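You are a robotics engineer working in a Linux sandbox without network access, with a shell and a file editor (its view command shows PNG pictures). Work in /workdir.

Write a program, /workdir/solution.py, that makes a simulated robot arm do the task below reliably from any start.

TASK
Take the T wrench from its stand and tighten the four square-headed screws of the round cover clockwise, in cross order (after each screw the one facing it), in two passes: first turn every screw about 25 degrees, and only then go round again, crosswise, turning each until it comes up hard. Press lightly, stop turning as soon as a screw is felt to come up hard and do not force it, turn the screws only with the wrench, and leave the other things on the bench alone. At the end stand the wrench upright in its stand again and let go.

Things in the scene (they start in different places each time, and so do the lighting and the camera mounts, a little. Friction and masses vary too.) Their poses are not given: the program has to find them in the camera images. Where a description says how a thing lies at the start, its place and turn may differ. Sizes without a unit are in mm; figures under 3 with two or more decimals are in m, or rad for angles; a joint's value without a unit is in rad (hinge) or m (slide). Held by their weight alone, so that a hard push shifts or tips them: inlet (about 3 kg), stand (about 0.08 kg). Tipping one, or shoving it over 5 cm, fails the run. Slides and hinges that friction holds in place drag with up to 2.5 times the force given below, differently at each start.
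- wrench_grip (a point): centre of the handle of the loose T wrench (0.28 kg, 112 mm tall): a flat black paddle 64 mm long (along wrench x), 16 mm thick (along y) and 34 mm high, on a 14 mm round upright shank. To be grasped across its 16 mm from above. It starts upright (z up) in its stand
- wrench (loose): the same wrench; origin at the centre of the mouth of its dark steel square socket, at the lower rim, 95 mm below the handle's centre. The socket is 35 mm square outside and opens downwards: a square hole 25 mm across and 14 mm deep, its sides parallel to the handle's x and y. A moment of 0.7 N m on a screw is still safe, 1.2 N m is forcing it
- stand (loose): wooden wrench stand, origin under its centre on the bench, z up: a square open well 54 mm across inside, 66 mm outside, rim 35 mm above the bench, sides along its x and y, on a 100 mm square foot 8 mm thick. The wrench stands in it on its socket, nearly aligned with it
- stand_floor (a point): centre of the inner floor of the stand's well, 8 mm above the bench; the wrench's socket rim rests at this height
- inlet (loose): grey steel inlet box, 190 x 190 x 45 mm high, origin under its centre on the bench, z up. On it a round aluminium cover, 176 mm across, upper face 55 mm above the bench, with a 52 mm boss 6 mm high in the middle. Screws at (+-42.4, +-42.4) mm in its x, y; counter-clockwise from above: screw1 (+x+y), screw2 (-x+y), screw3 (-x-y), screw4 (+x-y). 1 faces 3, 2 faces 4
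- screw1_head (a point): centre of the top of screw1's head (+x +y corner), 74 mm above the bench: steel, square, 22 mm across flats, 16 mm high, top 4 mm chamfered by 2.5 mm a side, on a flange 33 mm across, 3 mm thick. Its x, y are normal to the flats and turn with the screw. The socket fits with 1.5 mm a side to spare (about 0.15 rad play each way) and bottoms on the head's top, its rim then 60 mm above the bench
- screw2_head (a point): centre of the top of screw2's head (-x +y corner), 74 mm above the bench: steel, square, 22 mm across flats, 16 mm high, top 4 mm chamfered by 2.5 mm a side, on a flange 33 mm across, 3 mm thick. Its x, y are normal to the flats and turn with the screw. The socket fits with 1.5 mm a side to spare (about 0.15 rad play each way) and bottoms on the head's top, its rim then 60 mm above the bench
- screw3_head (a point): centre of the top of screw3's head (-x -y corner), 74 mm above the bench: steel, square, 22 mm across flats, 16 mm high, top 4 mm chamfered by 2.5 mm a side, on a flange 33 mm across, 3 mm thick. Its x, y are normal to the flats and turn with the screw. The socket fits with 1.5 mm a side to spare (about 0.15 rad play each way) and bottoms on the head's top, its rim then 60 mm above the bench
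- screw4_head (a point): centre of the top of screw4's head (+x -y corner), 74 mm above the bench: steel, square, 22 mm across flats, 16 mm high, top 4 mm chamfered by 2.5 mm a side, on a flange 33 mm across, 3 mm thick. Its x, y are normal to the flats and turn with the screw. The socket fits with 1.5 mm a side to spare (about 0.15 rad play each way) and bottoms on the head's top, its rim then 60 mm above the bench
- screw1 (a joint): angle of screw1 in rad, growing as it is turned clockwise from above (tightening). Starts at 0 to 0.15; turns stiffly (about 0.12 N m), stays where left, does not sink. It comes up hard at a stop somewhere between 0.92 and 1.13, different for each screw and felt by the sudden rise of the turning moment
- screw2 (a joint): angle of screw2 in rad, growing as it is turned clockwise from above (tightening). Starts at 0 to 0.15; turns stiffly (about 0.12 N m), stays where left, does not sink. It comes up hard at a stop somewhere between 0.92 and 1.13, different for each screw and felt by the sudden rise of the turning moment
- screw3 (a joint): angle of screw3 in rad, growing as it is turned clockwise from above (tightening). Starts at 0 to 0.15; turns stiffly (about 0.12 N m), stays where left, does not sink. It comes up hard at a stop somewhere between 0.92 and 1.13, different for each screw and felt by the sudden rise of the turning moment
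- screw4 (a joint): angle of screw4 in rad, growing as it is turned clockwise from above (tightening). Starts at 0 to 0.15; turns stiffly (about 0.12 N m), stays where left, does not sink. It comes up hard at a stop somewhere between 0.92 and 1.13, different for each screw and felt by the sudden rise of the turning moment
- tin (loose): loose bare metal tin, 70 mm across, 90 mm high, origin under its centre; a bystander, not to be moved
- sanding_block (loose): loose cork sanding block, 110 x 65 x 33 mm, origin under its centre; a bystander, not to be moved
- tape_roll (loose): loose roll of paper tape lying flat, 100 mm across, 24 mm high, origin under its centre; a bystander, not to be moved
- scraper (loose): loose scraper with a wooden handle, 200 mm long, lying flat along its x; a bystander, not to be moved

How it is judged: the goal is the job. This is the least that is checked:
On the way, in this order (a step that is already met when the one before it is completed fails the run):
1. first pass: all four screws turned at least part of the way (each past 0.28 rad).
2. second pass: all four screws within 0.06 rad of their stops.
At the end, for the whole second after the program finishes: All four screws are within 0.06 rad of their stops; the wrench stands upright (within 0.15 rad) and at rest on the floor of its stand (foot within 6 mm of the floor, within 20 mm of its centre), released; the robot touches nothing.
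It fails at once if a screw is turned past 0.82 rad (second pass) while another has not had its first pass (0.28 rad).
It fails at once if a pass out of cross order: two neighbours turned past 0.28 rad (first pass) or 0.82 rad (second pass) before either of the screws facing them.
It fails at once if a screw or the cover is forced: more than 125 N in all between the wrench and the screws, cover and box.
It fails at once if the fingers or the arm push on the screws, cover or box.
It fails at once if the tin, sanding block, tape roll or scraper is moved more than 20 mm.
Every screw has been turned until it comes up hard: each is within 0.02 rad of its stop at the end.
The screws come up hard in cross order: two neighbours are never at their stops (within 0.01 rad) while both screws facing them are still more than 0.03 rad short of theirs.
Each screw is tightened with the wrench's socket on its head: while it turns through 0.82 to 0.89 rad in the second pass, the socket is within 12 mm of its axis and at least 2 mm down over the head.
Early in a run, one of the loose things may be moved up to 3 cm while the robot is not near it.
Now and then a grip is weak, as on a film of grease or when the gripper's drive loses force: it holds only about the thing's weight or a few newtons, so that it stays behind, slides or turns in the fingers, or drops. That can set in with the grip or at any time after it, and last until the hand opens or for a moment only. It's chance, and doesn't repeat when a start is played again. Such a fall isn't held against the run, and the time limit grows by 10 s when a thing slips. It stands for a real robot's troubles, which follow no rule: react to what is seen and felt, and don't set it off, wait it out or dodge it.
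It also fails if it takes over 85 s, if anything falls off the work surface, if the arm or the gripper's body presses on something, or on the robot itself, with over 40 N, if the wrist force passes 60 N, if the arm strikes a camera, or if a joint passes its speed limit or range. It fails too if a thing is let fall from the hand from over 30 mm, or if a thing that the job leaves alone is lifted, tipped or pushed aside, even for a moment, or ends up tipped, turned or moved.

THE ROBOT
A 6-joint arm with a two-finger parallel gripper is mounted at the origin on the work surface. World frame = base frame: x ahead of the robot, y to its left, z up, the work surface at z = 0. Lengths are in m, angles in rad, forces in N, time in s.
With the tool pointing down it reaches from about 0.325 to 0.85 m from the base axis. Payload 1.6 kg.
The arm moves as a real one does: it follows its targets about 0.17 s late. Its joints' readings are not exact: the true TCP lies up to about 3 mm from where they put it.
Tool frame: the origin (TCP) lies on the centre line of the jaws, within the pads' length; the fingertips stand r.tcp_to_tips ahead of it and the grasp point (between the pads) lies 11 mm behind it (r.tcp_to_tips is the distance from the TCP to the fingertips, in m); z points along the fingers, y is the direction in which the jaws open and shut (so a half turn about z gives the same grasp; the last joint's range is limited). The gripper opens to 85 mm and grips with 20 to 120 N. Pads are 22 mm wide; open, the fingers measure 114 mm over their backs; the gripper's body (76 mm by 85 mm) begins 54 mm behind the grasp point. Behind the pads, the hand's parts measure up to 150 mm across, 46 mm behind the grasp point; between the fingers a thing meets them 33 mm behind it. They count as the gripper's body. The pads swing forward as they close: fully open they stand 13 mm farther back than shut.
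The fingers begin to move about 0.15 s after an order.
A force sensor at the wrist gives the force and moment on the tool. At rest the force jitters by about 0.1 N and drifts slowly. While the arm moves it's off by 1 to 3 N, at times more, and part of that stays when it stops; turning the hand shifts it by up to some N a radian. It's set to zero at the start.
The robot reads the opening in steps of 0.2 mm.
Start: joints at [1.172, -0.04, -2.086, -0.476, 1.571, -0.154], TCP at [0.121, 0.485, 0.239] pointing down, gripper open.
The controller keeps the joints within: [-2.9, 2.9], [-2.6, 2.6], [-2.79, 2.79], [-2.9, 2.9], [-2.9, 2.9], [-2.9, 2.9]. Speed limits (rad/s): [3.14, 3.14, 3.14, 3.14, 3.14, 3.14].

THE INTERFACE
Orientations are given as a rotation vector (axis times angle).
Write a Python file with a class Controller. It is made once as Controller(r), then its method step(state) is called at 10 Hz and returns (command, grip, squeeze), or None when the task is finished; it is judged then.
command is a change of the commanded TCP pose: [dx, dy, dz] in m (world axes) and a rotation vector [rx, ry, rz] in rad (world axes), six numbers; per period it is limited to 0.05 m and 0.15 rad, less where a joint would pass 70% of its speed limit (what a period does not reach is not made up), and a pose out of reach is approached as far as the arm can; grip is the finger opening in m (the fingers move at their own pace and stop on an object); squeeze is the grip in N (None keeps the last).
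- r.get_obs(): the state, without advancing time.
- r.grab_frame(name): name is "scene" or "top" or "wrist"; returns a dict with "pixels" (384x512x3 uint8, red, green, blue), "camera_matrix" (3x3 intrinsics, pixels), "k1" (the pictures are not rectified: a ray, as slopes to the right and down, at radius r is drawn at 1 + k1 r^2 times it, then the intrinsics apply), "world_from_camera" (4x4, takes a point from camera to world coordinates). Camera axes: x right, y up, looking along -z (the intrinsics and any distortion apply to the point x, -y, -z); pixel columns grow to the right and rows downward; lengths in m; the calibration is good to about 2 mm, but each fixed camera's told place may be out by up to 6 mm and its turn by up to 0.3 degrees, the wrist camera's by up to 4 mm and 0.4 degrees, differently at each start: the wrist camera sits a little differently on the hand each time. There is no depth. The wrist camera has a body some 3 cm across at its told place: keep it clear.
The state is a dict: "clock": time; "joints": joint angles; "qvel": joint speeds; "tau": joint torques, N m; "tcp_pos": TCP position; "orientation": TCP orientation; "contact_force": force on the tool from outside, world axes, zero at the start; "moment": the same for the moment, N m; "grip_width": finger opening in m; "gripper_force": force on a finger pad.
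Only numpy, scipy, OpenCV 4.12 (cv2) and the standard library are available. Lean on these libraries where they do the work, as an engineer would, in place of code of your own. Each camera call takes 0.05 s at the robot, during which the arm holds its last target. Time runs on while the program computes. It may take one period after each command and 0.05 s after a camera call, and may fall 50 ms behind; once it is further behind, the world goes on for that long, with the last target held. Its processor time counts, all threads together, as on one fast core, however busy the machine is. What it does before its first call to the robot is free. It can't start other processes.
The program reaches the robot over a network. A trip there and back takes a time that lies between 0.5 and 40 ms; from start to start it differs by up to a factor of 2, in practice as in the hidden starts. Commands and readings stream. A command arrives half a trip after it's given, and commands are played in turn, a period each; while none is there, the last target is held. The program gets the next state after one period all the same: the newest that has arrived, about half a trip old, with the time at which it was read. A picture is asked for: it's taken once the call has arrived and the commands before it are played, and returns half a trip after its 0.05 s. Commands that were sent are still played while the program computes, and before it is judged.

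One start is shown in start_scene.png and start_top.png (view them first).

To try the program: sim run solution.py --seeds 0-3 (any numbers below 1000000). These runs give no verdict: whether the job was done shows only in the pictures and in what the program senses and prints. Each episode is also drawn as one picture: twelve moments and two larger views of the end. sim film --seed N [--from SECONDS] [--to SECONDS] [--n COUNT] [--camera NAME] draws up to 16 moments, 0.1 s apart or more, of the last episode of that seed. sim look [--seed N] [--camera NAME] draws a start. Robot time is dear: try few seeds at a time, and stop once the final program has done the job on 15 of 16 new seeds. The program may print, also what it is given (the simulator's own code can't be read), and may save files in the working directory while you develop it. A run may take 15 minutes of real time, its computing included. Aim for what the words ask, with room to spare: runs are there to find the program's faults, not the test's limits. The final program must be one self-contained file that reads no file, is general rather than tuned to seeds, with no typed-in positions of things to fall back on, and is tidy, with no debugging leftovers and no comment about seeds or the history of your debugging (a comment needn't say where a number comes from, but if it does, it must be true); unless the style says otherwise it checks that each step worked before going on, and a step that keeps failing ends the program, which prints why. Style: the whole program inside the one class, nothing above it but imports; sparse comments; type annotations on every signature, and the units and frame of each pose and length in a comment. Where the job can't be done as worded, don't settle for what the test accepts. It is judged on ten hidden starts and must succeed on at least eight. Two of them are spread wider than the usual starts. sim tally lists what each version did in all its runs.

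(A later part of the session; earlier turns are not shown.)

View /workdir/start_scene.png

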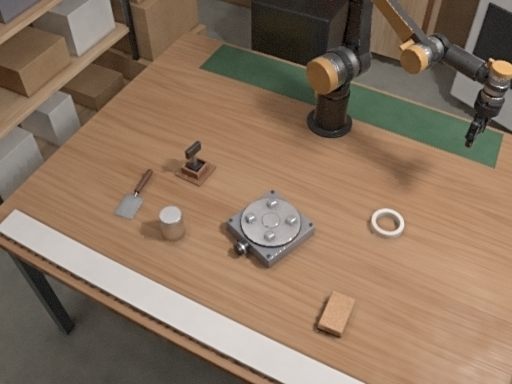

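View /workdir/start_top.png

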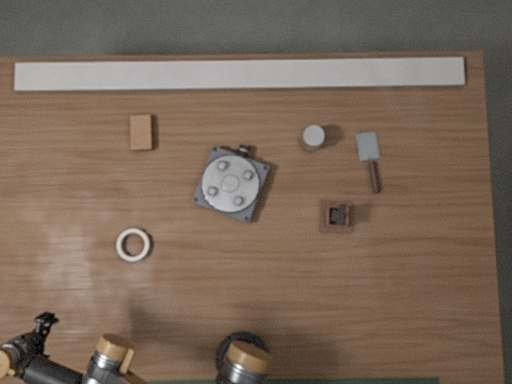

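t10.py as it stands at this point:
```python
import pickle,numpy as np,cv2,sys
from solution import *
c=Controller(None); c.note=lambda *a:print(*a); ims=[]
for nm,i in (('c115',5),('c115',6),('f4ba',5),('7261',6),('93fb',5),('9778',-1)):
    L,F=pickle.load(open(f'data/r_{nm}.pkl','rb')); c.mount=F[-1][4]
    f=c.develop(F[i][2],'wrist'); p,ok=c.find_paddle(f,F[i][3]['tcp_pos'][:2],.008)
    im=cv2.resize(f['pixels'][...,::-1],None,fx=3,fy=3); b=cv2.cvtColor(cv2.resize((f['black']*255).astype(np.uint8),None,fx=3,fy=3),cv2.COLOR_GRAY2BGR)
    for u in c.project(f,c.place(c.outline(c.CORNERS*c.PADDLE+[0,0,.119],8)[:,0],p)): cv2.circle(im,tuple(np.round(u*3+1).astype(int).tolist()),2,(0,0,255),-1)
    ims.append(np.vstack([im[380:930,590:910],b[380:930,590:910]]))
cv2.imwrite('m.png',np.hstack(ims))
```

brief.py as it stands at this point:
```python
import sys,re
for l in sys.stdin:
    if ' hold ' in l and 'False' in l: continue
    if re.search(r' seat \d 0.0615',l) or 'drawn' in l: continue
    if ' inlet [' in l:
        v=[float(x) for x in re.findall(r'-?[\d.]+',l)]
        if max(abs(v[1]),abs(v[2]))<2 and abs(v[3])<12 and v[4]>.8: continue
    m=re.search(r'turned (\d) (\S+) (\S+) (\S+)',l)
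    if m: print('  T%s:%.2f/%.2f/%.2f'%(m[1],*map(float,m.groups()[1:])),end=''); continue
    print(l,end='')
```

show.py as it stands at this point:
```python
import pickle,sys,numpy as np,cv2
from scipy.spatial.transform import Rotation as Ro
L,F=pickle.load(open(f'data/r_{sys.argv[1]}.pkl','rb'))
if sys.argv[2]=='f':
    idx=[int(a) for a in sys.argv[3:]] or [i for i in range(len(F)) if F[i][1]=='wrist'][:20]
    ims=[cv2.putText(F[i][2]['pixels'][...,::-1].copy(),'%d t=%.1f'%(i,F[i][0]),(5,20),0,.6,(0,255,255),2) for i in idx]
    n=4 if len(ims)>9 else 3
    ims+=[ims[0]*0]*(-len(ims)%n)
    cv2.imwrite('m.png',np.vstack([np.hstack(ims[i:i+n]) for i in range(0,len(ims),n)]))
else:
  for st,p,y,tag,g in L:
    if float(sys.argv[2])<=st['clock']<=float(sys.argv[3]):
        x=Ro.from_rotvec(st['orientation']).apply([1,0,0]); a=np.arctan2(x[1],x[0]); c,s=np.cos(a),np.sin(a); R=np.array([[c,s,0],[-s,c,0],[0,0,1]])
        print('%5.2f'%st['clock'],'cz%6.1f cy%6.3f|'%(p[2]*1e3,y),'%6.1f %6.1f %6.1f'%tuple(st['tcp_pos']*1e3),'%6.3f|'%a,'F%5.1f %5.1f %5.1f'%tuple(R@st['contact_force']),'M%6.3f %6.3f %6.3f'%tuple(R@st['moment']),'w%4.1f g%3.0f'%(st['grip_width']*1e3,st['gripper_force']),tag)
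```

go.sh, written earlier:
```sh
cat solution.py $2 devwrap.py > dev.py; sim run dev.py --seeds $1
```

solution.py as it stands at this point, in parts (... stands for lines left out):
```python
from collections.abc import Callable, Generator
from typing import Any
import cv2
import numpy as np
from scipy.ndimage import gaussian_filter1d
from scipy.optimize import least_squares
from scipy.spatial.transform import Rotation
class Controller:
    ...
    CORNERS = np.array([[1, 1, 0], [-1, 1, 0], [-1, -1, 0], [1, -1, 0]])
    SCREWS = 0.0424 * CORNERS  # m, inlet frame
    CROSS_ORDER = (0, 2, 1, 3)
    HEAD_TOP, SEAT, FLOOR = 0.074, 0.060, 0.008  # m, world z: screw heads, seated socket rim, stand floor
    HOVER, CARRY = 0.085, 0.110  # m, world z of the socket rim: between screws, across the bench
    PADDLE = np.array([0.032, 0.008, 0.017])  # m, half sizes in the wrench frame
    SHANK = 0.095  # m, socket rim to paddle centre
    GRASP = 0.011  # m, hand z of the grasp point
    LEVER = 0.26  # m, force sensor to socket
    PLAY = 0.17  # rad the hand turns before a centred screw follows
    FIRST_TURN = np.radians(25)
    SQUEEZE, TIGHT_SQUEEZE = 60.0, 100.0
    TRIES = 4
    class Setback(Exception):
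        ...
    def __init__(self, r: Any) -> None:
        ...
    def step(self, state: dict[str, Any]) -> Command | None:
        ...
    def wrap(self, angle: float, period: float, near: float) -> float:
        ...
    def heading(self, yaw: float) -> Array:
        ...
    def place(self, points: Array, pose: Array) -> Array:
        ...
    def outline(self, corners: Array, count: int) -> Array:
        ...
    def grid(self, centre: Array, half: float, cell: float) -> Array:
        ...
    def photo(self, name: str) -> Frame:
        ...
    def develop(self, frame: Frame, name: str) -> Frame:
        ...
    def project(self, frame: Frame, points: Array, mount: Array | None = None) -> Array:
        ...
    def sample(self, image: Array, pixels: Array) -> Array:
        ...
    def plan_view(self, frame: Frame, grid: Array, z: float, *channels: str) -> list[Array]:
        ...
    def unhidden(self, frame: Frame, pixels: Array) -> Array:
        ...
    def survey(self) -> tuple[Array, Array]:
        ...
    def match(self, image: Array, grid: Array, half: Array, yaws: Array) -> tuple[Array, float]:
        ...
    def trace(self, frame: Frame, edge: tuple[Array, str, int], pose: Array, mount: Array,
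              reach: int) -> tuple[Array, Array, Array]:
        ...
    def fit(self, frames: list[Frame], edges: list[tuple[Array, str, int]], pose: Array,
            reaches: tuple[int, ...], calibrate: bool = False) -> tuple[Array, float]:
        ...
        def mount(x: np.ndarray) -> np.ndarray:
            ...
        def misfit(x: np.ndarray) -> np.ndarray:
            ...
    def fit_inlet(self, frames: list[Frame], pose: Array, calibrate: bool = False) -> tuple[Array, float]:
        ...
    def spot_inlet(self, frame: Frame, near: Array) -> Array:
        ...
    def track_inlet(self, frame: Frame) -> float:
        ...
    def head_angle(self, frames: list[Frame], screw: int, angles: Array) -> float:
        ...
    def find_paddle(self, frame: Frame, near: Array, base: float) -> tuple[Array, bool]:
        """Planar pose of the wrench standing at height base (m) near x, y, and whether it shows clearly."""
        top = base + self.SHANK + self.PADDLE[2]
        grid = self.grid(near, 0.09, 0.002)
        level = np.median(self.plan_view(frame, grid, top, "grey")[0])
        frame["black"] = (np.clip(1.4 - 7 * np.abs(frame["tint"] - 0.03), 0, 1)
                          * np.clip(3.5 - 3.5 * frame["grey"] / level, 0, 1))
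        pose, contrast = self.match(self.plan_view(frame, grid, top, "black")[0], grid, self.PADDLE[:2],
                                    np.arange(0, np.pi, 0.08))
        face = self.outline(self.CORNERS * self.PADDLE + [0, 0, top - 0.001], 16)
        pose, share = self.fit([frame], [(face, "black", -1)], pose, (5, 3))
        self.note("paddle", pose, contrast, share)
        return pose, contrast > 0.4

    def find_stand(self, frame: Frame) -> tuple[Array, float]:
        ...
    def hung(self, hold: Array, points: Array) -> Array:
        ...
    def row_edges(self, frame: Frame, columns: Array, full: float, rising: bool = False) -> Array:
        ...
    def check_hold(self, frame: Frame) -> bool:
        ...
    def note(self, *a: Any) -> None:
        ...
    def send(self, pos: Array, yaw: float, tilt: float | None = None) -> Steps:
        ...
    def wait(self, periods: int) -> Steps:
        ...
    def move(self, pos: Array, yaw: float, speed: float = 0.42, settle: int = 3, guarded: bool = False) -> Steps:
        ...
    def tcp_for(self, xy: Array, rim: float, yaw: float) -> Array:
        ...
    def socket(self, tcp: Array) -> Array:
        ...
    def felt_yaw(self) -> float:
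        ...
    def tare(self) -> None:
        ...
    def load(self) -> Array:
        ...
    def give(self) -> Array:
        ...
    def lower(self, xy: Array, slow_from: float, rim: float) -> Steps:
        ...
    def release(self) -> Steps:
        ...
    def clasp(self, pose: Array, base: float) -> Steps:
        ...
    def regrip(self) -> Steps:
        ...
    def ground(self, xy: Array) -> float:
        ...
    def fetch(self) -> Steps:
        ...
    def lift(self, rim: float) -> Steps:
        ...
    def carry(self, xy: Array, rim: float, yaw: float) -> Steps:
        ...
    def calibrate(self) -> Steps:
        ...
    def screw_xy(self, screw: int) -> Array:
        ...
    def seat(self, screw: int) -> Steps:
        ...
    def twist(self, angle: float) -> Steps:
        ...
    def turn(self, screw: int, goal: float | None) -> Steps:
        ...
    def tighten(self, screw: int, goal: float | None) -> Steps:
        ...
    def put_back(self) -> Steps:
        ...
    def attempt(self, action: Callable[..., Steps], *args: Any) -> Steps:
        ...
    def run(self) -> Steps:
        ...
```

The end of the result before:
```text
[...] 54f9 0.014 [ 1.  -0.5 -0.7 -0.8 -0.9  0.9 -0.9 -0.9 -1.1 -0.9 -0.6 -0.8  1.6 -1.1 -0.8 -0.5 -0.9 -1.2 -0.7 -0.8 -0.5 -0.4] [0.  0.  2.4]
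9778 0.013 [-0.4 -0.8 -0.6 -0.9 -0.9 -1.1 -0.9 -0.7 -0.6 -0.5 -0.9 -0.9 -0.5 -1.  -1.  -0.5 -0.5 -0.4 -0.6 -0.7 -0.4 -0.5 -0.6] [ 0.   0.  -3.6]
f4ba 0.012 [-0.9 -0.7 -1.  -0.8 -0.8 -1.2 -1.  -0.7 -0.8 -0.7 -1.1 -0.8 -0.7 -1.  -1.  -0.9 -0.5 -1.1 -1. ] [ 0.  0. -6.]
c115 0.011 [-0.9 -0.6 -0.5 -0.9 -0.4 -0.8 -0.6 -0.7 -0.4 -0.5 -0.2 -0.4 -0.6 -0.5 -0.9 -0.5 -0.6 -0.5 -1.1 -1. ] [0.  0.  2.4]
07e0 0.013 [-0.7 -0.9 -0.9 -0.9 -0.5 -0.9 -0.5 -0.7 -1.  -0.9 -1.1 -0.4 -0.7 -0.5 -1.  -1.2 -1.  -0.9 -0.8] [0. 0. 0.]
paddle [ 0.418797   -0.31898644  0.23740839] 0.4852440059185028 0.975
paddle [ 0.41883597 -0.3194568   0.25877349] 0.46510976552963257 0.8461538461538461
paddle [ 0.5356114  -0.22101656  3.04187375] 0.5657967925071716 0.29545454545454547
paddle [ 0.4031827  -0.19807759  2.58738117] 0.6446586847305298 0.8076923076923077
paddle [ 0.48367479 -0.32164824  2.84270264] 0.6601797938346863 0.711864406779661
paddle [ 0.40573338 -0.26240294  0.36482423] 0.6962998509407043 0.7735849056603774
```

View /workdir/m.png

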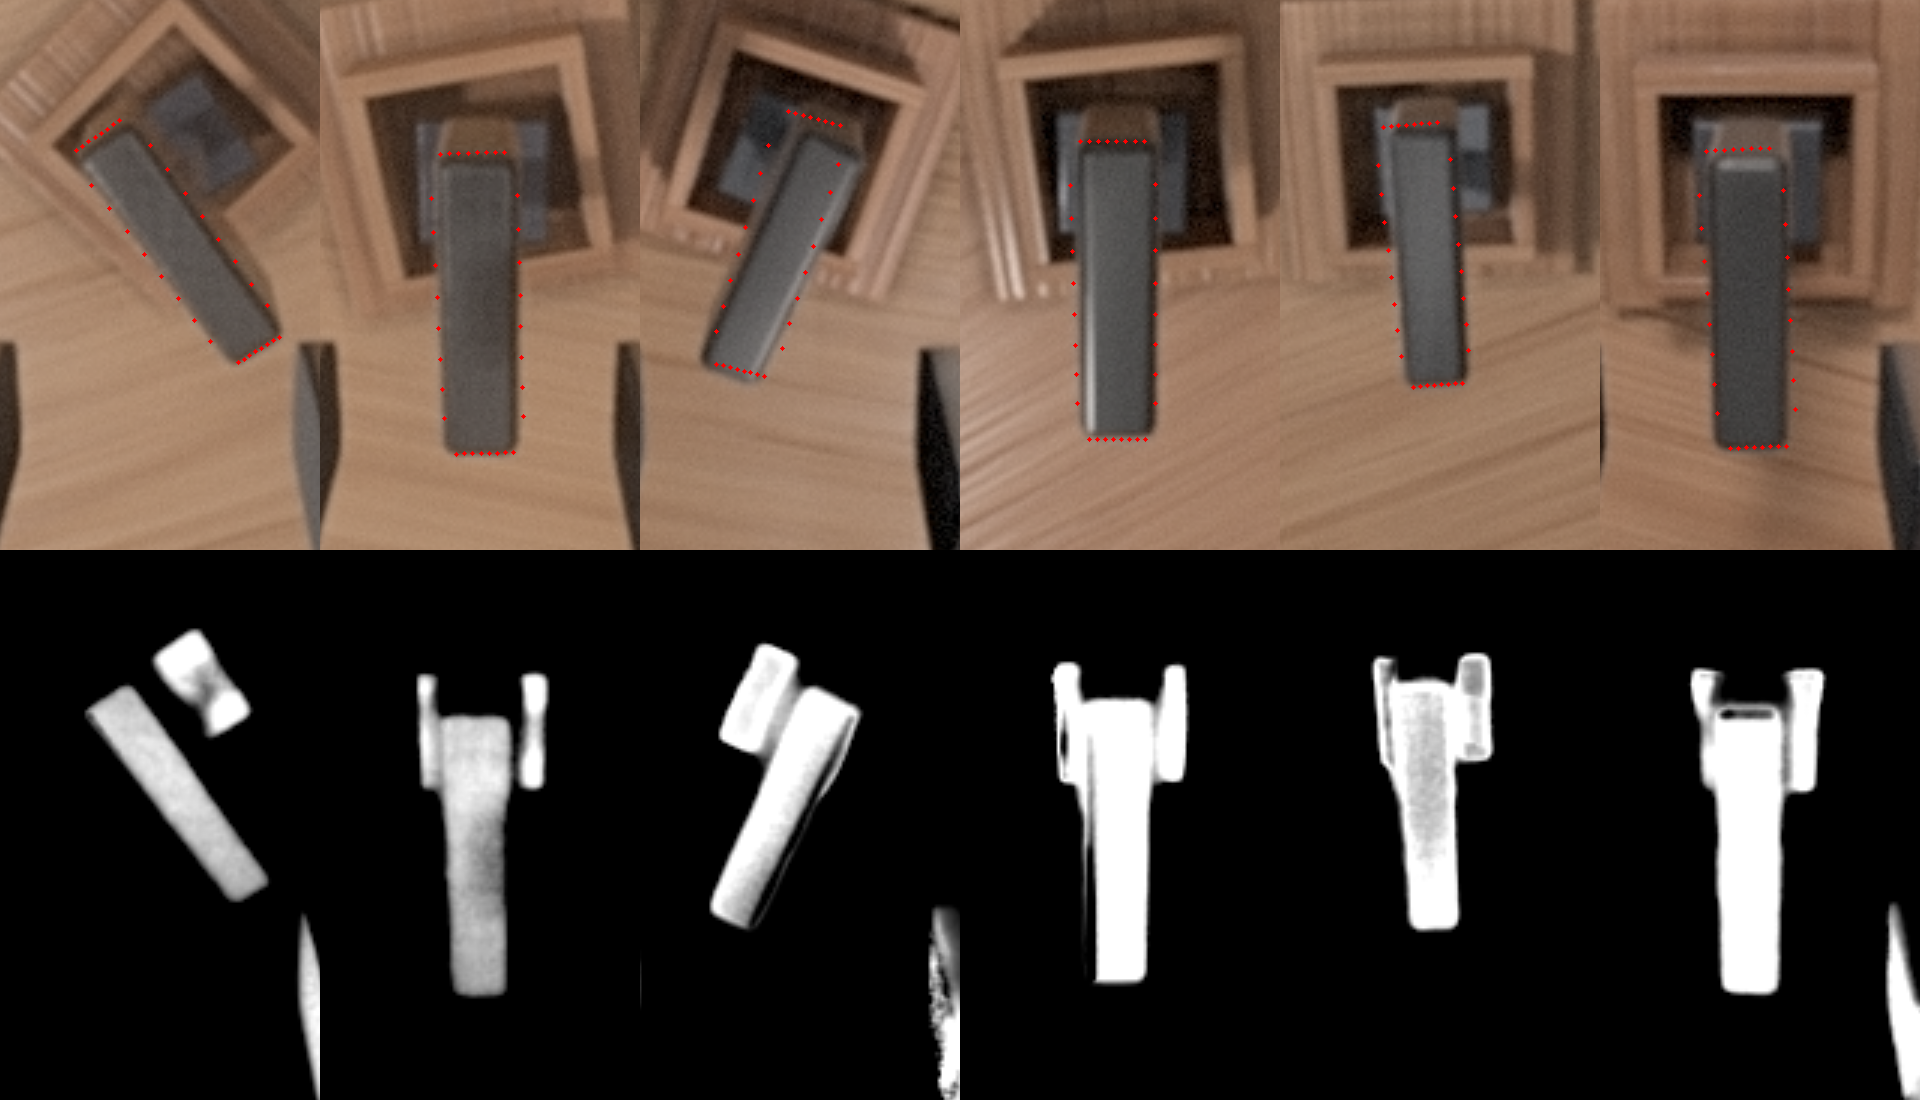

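```bash
cd /workdir; python3 - <<'E'
s=open('solution.py').read()
def rep(a,b):
    global s
    assert s.count(a)==1,a
    s=s.replace(a,b)
rep("""        level = np.median(self.plan_view(frame, grid, top, "grey")[0])
        frame["black"] = (np.clip(1.4 - 7 * np.abs(frame["tint"] - 0.03), 0, 1)
                          * np.clip(3.5 - 3.5 * frame["grey"] / level, 0, 1))
""","""        # Against wood the paddle's lack of colour tells it apart; against the cover only its darkness does.
        level = np.median(self.plan_view(frame, grid, top, "grey")[0]) * (1.5 if base <= self.FLOOR else 0.9)
        frame["black"] = np.clip(2.1 - 8 * frame["tint"], 0, 1) * np.clip(4 - 4 * frame["grey"] / level, 0, 1)
""")
rep("""[0, 0, top - 0.001], 16)
""","""[0, 0, top - 0.001], 24)
        face = face[(np.abs(face[:, 0, 1]) < 0.004) | (np.abs(face[:, 0, 0]) < 0.028)]
""")
rep("return pose, contrast > 0.4","return pose, contrast > 0.35")
open('solution.py','w').write(s)
E
python3 t10.py; cp m.png m1.png
(cat faults.py; echo "PLAN=[(14,'carry/move','grease',3,3,.0175),(35,'carry/move','grease',6,3,.0175)]") > f1.py
bash go.sh 11-12 f1.py > o.txt;  python3 brief.py < o.txt; tail -3 o.txt
```

View /workdir/m1.png

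```text
paddle [ 0.4180851  -0.31887925  0.22989401] 0.6484904289245605 0.987012987012987
paddle [ 0.41827068 -0.31941129  0.26121426] 0.6502920389175415 0.8225806451612904
paddle [ 0.53225902 -0.22275316  2.88946465] 0.7614352703094482 0.9571428571428572
paddle [ 0.40329074 -0.19796499  2.61010654] 0.7392778396606445 0.796875
paddle [ 0.4836083  -0.32163311  2.86837988] 0.7542726993560791 0.6615384615384615
paddle [ 0.40542309 -0.26220271  0.36736804] 0.7521342635154724 0.7538461538461538
seed 11: ran (24.22 s)
  peaks (forces smoothed over 0.04 s; joint_speed as a share of its limit): {'wrist_N': 9.27, 'joint_speed': 0.55}
  printed:
    4.8 calibrated [0.6069 0.102  1.0192] 0.9625 [-2.5278  1.2809  4.8935  0.3287  0.0856 -0.0695] [0.13 0.12 0.03 0.04]
    6.8 paddle [ 0.5561 -0.2955  2.7024] 0.7467 0.6567
    7.6 paddle [ 0.5565 -0.2943  2.7828] 0.7271 0.8082
  T0:0.56/0.19/0.20    FAULT 16.1833 ['grease', 3, 3, 0.0175]
    17.1 s: the wrench touched something on the way; trying again
    17.4 hold [   0.     -29.659 -139.2  ] True 0.3173
    18.8 inlet [ 2.2371 -0.3703  8.1944] 0.9667
    19.5 seat 2 0.0754 [0. 0.]
    19.5 s: the socket does not go over screw 3; trying again
    21.2 seat 2 0.0753 [0. 0.]
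    21.2 s: the socket does not go over screw 3; trying again
    22.9 seat 2 0.0753 [0. 0.]
    Stopped: the socket does not go over screw 3
    LOG data/r_28e7.pkl
seed 12: ran (23.38 s)
  peaks (forces smoothed over 0.04 s; joint_speed as a share of its limit): {'wrist_N': 9.1, 'joint_speed': 0.49}
  printed:
    4.6 calibrated [0.4755 0.0337 1.3169] 0.9345 [ 0.1464 -3.2579  0.7963  3.9776 -0.1544 -0.0314] [0.08 0.04 0.03 0.07]
    6.8 paddle [ 0.5474 -0.4053  2.6439] 0.716 0.5484
    7.7 paddle [ 0.5477 -0.4035  2.7355] 0.6985 0.8254
  T0:0.51/0.16/0.16    FAULT 16.4417 ['grease', 3, 3, 0.0175]
    17.5 s: the wrench touched something on the way; trying again
    18.5 hold [   0.       -0.7176 -326.4   ] True 0.18
    18.5 s: the wrench moved in the fingers; trying again
    20.6 seat 2 0.0799 [0. 0.]
    20.6 s: the socket does not go over screw 3; trying again
    22.1 seat 2 0.0795 [0. 0.]
    Stopped: the socket does not go over screw 3
    LOG data/r_594b.pkl
2 run
seed 11 drawn, picture: /workdir/pics/film_26_11.png
seed 12 drawn, picture: /workdir/pics/film_26_12.png
2 run
```

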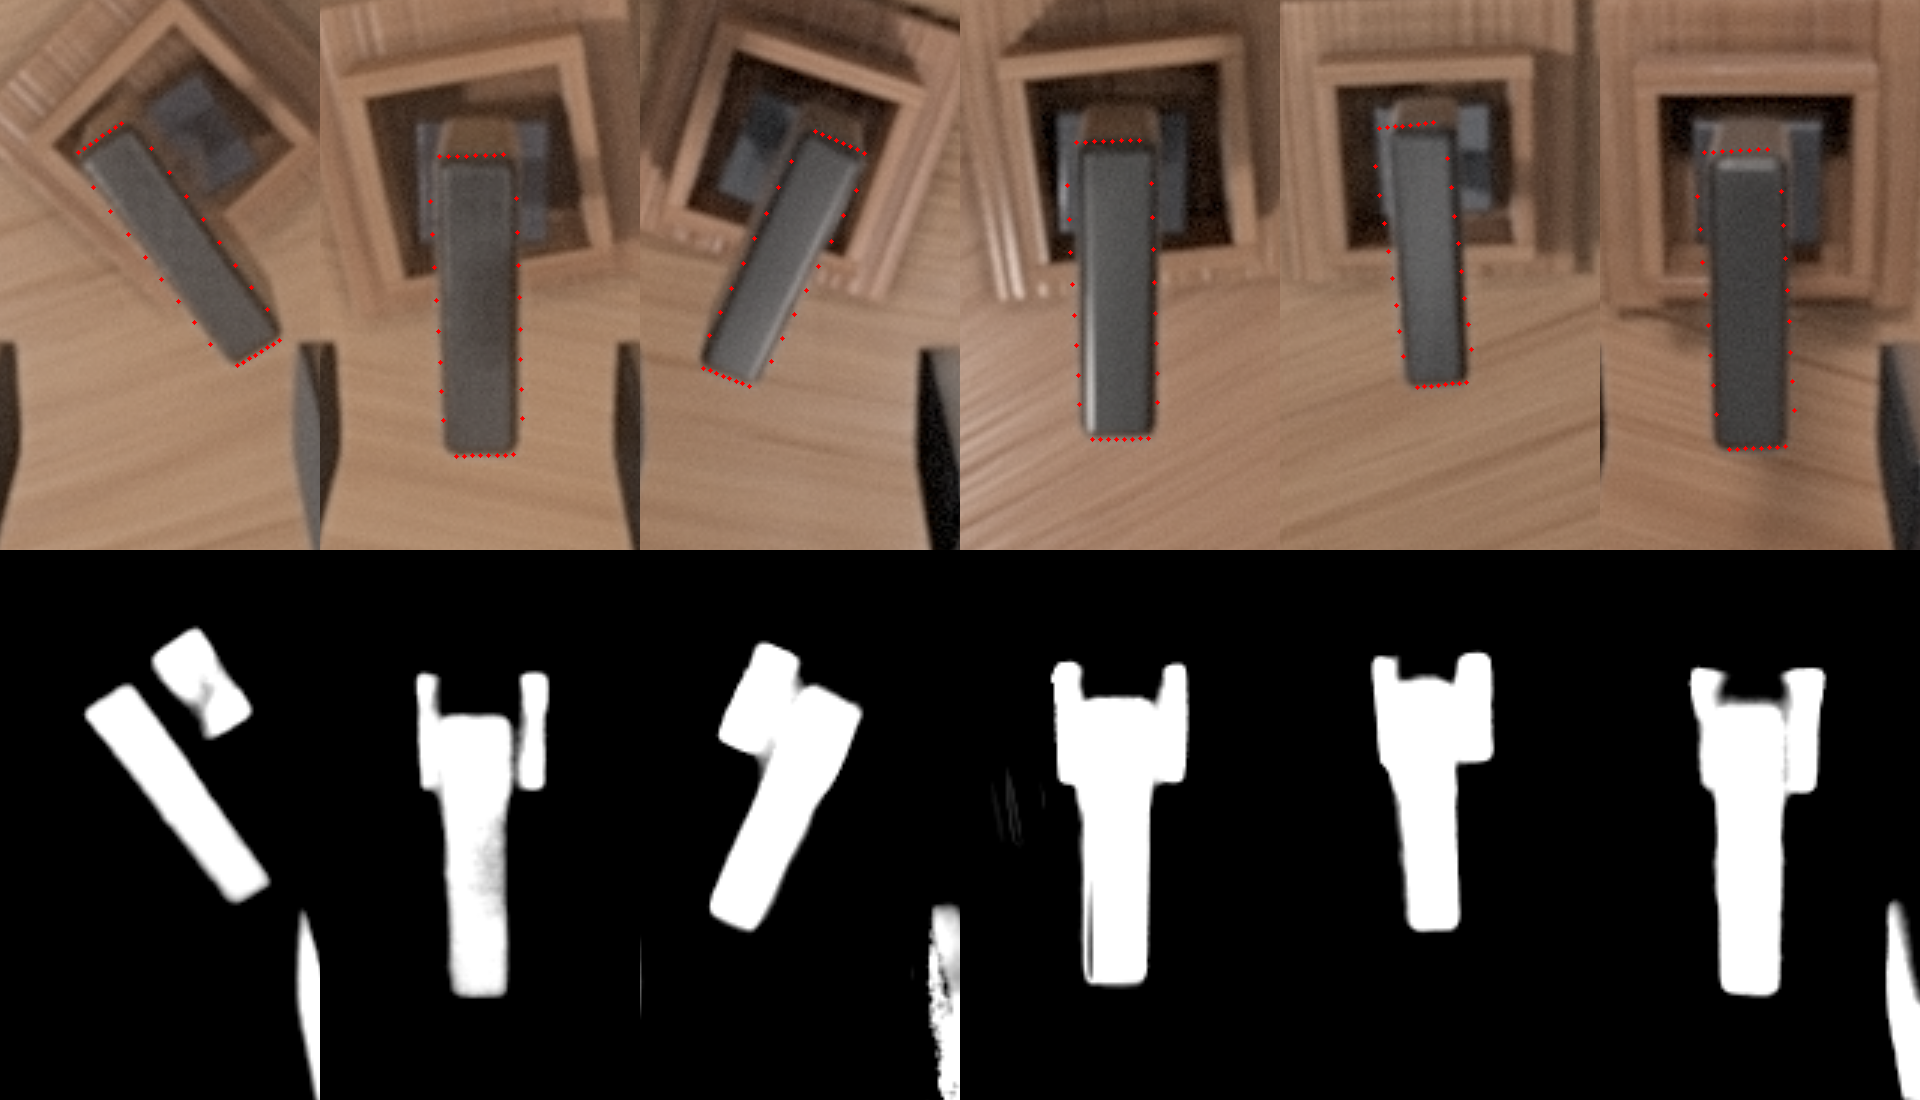

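```bash
cd /workdir; python3 show.py 28e7 16.1 17.6; python3 show.py 594b 16.4 18; python3 show.py 28e7 f 9 10 11 12 13 15; cp m.png m1.png;  python3 show.py 594b f 9 10 11 12 13 15;  python3 -c "
import cv2,numpy as np
cv2.imwrite('m.png',np.vstack([cv2.imread('m1.png'),cv2.imread('m.png')]))"
```

View /workdir/m.png

```text
16.18 cz 169.7 cy 0.475|  591.5  160.3  168.2  0.445| F  0.1   0.4  -2.4 M 0.003 -0.001  0.004 w15.2 g 62 attempt/tighten/seat/carry/move/send
16.34 cz 169.7 cy 0.552|  591.6  159.6  169.0  0.449| F  0.2   0.4  -2.8 M 0.055 -0.029 -0.003 w15.2 g 62 attempt/tighten/seat/carry/move/send
16.44 cz 169.7 cy 0.657|  592.7  155.3  169.2  0.471| F -0.4   2.0  -2.5 M 0.104 -0.030  0.005 w15.2 g 62 attempt/tighten/seat/carry/move/send
16.54 cz 169.7 cy 0.772|  595.6  143.8  169.4  0.525| F -0.6   0.7  -2.5 M 0.084 -0.051  0.007 w15.2 g 62 attempt/tighten/seat/carry/move/send
16.64 cz 169.7 cy 0.877|  600.0  125.6  169.7  0.609| F -0.0   1.8  -2.8 M 0.045 -0.023  0.011 w15.2 g 62 attempt/tighten/seat/carry/move/send
16.74 cz 169.7 cy 0.954|  605.9  103.5  171.5  0.710| F -0.8   1.3   0.9 M 0.008 -0.008  0.009 w17.5 g  0 attempt/tighten/seat/carry/move/send
16.84 cz 169.7 cy 0.984|  611.6   80.6  172.3  0.810| F -1.4   0.8   1.1 M 0.137  0.077  0.021 w17.5 g  2 attempt/tighten/seat/carry/move/send
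16.94 cz 169.7 cy 0.984|  615.8   60.1  172.2  0.890| F -0.4  -0.0   0.7 M 0.089  0.046  0.001 w17.5 g  1 attempt/tighten/seat/carry/move/send
17.04 cz 172.6 cy 0.984|  618.4   50.4  172.6  0.946| F  0.1   6.3   4.1 M 2.102 -0.472 -0.006 w14.8 g 61 attempt/tighten/seat/carry/move/send
17.14 cz 172.6 cy 0.984|  618.8   48.6  172.5  0.970| F  1.0   7.9   4.4 M 2.417 -0.545 -0.002 w14.8 g 62 attempt/tighten/seat/lift/move/send
17.24 cz 172.6 cy 0.984|  618.6   49.3  172.6  0.977| F  1.4   6.5   4.0 M 1.862 -0.372 -0.019 w14.8 g 60 attempt/tighten/seat/lift/move/send
17.34 cz 172.6 cy 0.984|  618.4   50.3  172.6  0.979| F  0.6   5.8   2.4 M 1.571 -0.233 -0.013 w14.8 g 59 attempt/tighten/seat/lift/move/send
17.44 cz 176.7 cy 0.984|  618.2   50.6  172.7  0.980| F  0.5   5.3   1.9 M 1.472 -0.201 -0.009 w14.8 g 59 attempt/tighten/seat/lift/move/send
17.59 cz 185.5 cy 0.984|  618.1   50.8  173.1  0.981| F  0.9   5.8  -1.7 M 1.728 -0.101 -0.020 w12.9 g 98 attempt/tighten/seat/lift/move/send
16.44 cz 169.7 cy 0.827|  444.1   84.1  168.2  0.798| F  0.1   0.6  -2.9 M-0.032  0.008  0.007 w15.4 g 60 attempt/tighten/seat/carry/move/send
16.60 cz 169.7 cy 0.897|  444.0   84.4  169.1  0.803| F -0.1   0.8  -3.6 M-0.004  0.011  0.015 w15.4 g 60 attempt/tighten/seat/carry/move/send
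16.70 cz 169.7 cy 0.992|  446.2   82.6  170.2  0.823| F  0.2   1.0  -2.8 M 0.070 -0.060  0.010 w15.4 g 60 attempt/tighten/seat/carry/move/send
16.80 cz 169.7 cy 1.097|  452.1   73.2  170.5  0.870| F -0.1   1.8  -3.4 M 0.066 -0.024  0.011 w15.4 g 60 attempt/tighten/seat/carry/move/send
16.90 cz 169.7 cy 1.192|  461.7   57.8  170.6  0.944| F  0.4   1.3  -2.5 M 0.052 -0.024 -0.001 w15.4 g 60 attempt/tighten/seat/carry/move/send
17.00 cz 169.7 cy 1.262|  473.7   38.5  171.1  1.035| F -0.1   0.5  -0.4 M-0.023  0.007  0.006 w17.3 g  0 attempt/tighten/seat/carry/move/send
17.10 cz 169.7 cy 1.289|  485.9   18.4  171.7  1.127| F  0.5   0.5  -4.1 M 0.138 -0.070  0.019 w17.5 g  3 attempt/tighten/seat/carry/move/send
17.20 cz 169.7 cy 1.289|  495.7    0.4  171.4  1.204| F  0.8  -0.1   0.2 M-0.141 -0.050 -0.002 w17.5 g  0 attempt/tighten/seat/carry/move/send
17.30 cz 169.7 cy 1.289|  502.1  -10.3  171.7  1.254| F  2.5   1.7   0.3 M 0.244 -0.807  0.020 w14.1 g 60 attempt/tighten/seat/carry/move/send
17.40 cz 171.6 cy 1.289|  504.8  -13.2  171.6  1.278| F  4.7   2.7   2.1 M 0.485 -1.377  0.010 w14.1 g 59 attempt/tighten/seat/carry/move/send
17.50 cz 171.6 cy 1.289|  505.6  -14.4  171.5  1.287| F  5.6   2.5   2.4 M 0.538 -1.625  0.006 w14.1 g 59 attempt/tighten/seat/lift/move/send
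17.60 cz 171.6 cy 1.289|  505.6  -13.4  171.5  1.289| F  4.5   1.6   2.9 M 0.342 -1.361 -0.005 w14.1 g 59 attempt/tighten/seat/lift/move/send
17.70 cz 171.6 cy 1.289|  505.4  -12.8  171.6  1.290| F  4.0   0.9   2.4 M 0.100 -1.272  0.010 w14.1 g 58 attempt/tighten/seat/lift/move/send
17.80 cz 171.6 cy 1.289|  505.2  -12.7  171.6  1.290| F  4.6   0.8   1.9 M-0.019 -1.314  0.007 w14.1 g 58 attempt/tighten/seat/carry/move/send
17.97 cz 171.6 cy 1.289|  505.0  -12.9  171.6  1.289| F  4.8   0.7   1.6 M-0.062 -1.389 -0.012 w14.1 g 58 attempt/tighten/seat/carry/move/send
```

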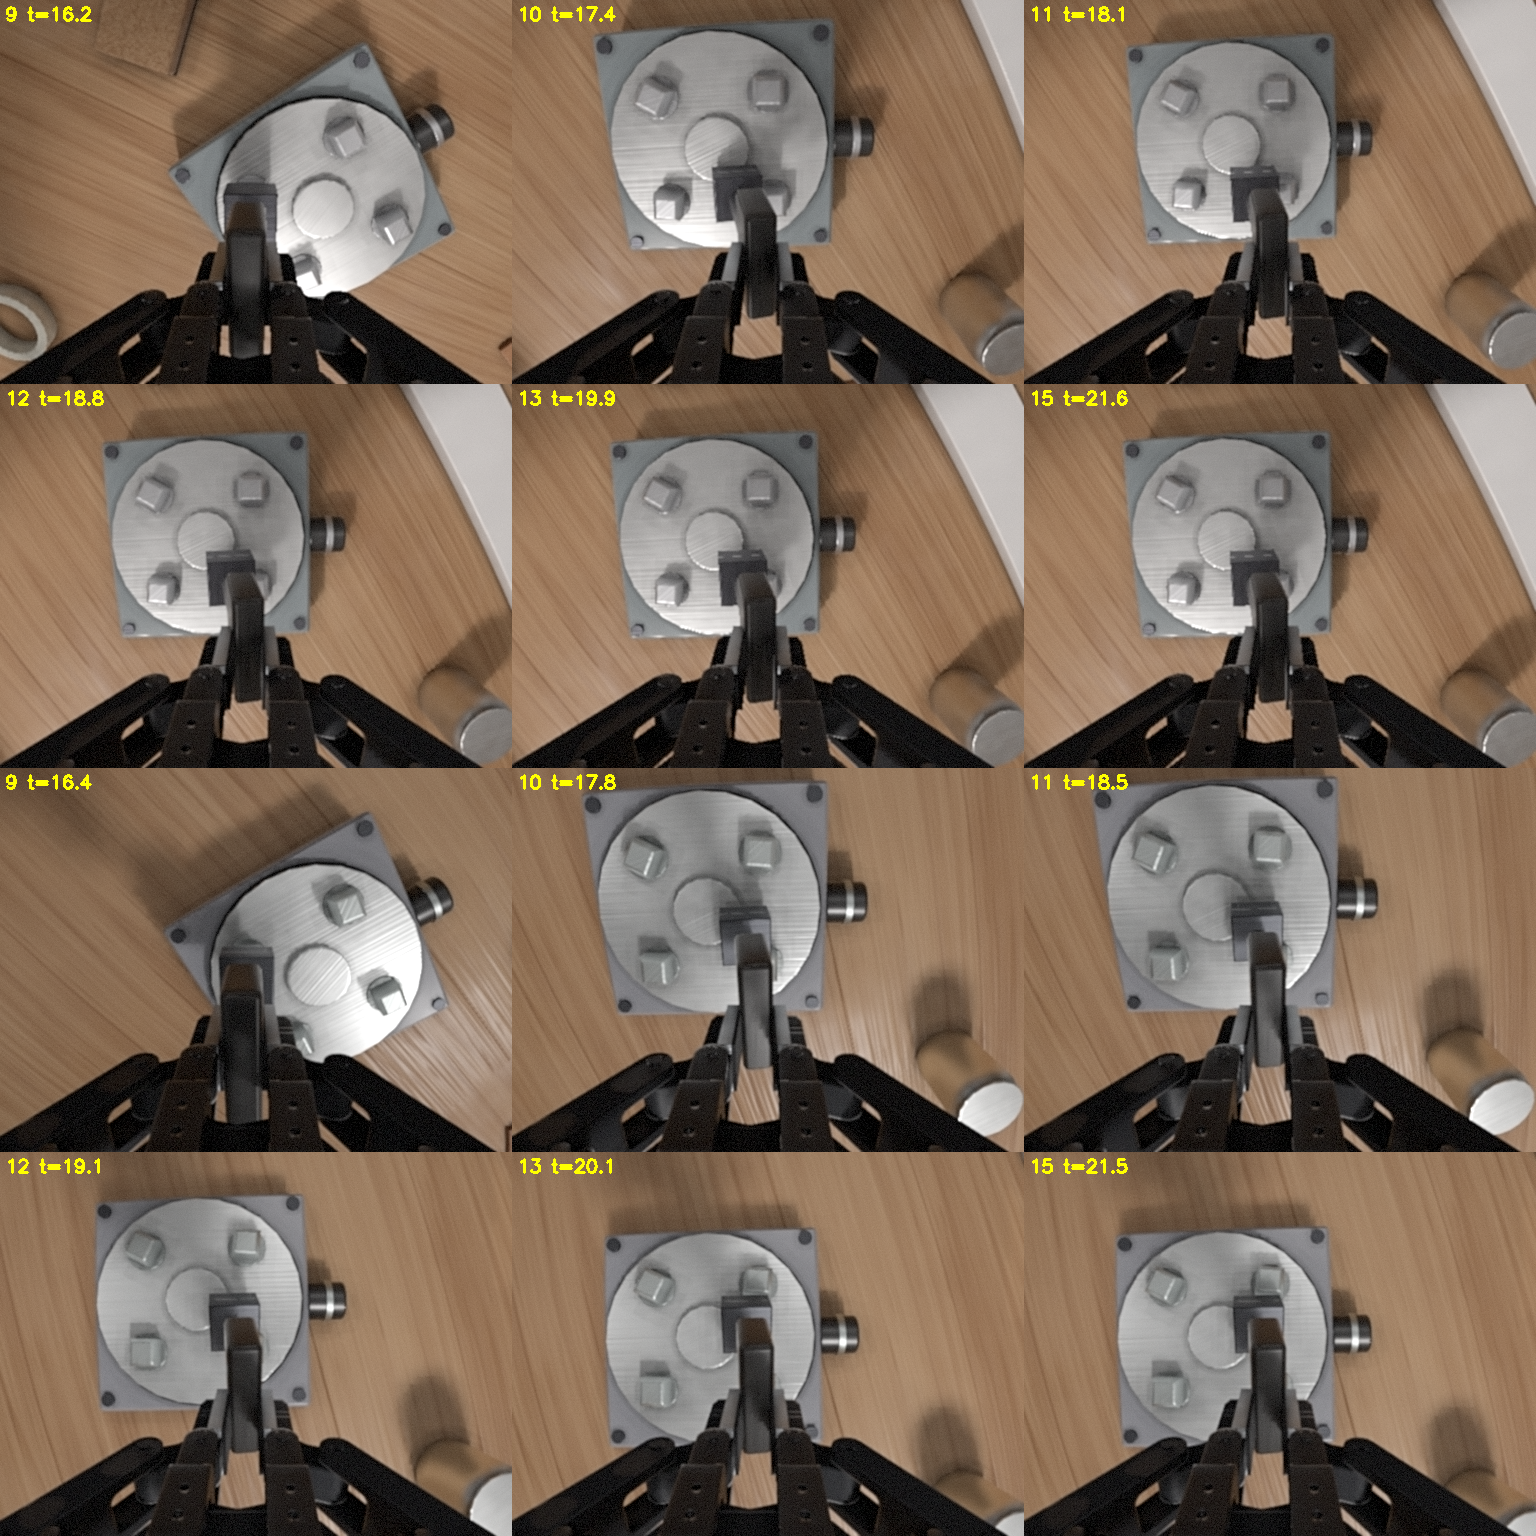

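```bash
cd /workdir; cat > t11.py <<'E'
import pickle,numpy as np,cv2,itertools
from solution import *
np.set_printoptions(precision=1,suppress=True,linewidth=200)
c=Controller(None); c.note=lambda *a:None; ims=[]
for nm in '54f9 9778 f4ba c115 07e0 28e7 594b a7f5 93fb 7504 7261'.split():
    L,F=pickle.load(open(f'data/r_{nm}.pkl','rb')); c.mount=F[-1][4]; R=[]
    for k,g in itertools.groupby(L,lambda e:'carry' in e[3]):
        if k:
            z=np.array([e[0]['contact_force'][2] for e in g]); R.append(z.max()+2.75)
    st=F[0][3]; T=np.eye(4); T[:3,:3]=Rotation.from_rotvec(st['orientation']).as_matrix()@np.diag([1,-1,-1]); T[:3,3]=st['tcp_pos']
    E=np.linalg.inv(T)@F[0][2]['world_from_camera']; W=[]
    for fr in F:
        if fr[5]:
            f=c.develop(dict(fr[2],world_from_camera=E),'wrist'); u,v=c.project(f,np.array([-.017,0,.027])).round().astype(int)
            W.append(f['tint'][v-2:v+3,u-4:u+5].mean()*10)
    print(nm,np.array(R),v,np.array(W))
    top=c.develop(F[1][2],'top'); grid=np.stack(np.meshgrid(np.arange(0.15,0.87,0.005),np.arange(-0.7,0.7,0.005)),-1)
    grey,tint=c.plan_view(top,grid,0,'grey','tint')
    busy=(np.abs(np.log(grey/cv2.medianBlur(grey.astype(np.uint8),31)))>.15)|(tint<.2)
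    busy=cv2.morphologyEx(busy.astype(np.uint8),cv2.MORPH_OPEN,np.ones((2,2),np.uint8))
    room=cv2.distanceTransform(1-busy,cv2.DIST_L2,5)*.005; r=np.linalg.norm(grid,axis=-1); inl=F[3][3]['tcp_pos'][:2]
    sc=np.minimum(room,.1)-.15*np.linalg.norm(grid-inl,axis=-1)-((r<.38)|(r>.72))
    i,j=np.unravel_index(sc.argmax(),sc.shape); im=c.plan_view(top,grid,0,'pixels')[0][...,::-1].copy(); im[busy>0,0]=255; cv2.circle(im,(int(j),int(i)),16,(0,255,0),1); ims.append(im)
cv2.imwrite('m.png',cv2.resize(np.hstack(ims),None,fx=1.2,fy=1.2))
E
python3 t11.py
```

View /workdir/m.png

```text
54f9 [0.9 0.8 0.4 1.1 0.4 1.3 0.2 1.1 1.1] 333 [2.4 0.3 0.2 0.3 0.3 0.7 0.3 0.3 0.2 0.2 0.3 0.3 2.4 0.2 0.3 0.2 0.2 0.1 0.3 0.1 0.3 0.3]
9778 [1.  0.5 0.4 0.4 0.5 0.5 0.6 0.9 0.9 1. ] 332 [0.3 0.6 0.3 0.5 0.5 0.5 0.5 0.5 0.4 0.3 0.4 0.5 0.7 0.4 0.4 0.5 0.3 0.3 0.4 0.3 0.2 0.4 0.3]
f4ba [0.8 0.  0.4 0.2 0.4 0.6 0.3 0.  1.6] 333 [0.4 0.4 0.9 0.4 0.5 0.4 0.5 0.4 0.5 0.8 0.4 0.4 0.4 0.5 0.5 0.4 0.5 0.4 0.4]
c115 [ 1.3  0.4 -0.   1.2  0.5  0.7 -0.1  0.6  1.1] 331 [0.4 0.4 0.3 0.5 0.4 0.4 0.4 0.4 0.4 0.3 0.2 0.2 0.4 0.2 0.4 0.2 0.4 0.2 0.4 0.5]
07e0 [1.4 1.2 0.6 0.7 0.9 1.  0.9 1.4 1.6] 330 [0.3 0.2 0.2 0.2 0.2 0.2 0.2 0.2 0.2 0.2 0.2 0.2 0.2 0.2 0.2 0.2 0.2 0.3 0.3]
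28e7 [1.1 6.9 0.1 0.2 0.2] 334 [0.4 0.6 0.7 4.2 3.7 3.7 3.7 3.7 3.7 3.7]
594b [ 1.3  4.8  4.7  0.6 -0.3] 329 [0.1 0.2 0.2 3.4 3.5 4.  4.  3.9 3.9]
a7f5 [] 334 [0.4 0.3 0.3 0.3 0.3 0.3 0.5 0.3 0.4 0.3 0.3 0.3 0.4 0.3 0.3 0.3 0.3 0.3 0.3]
93fb [] 332 [ 0.1  0.   0.1  0.6  0.3  0.  -0.1  0.9  0.   0.4  0.4  0.2  0.2  0.1  1.1  0.2  0.4  0.1  0.1]
7504 [] 323 [0.6 0.8 0.5 0.7 0.5 0.5 0.5 0.5 0.4 0.4 0.6 1.1 0.5 0.7 0.5 0.7 0.4 0.3 0.5]
7261 [] 321 [0.3 0.3 0.4 0.5 0.4 0.4 0.4 0.4 0.4 0.4 0.5 0.3 0.3 0.3 0.3 0.3 0.4 0.3 0.3]
```

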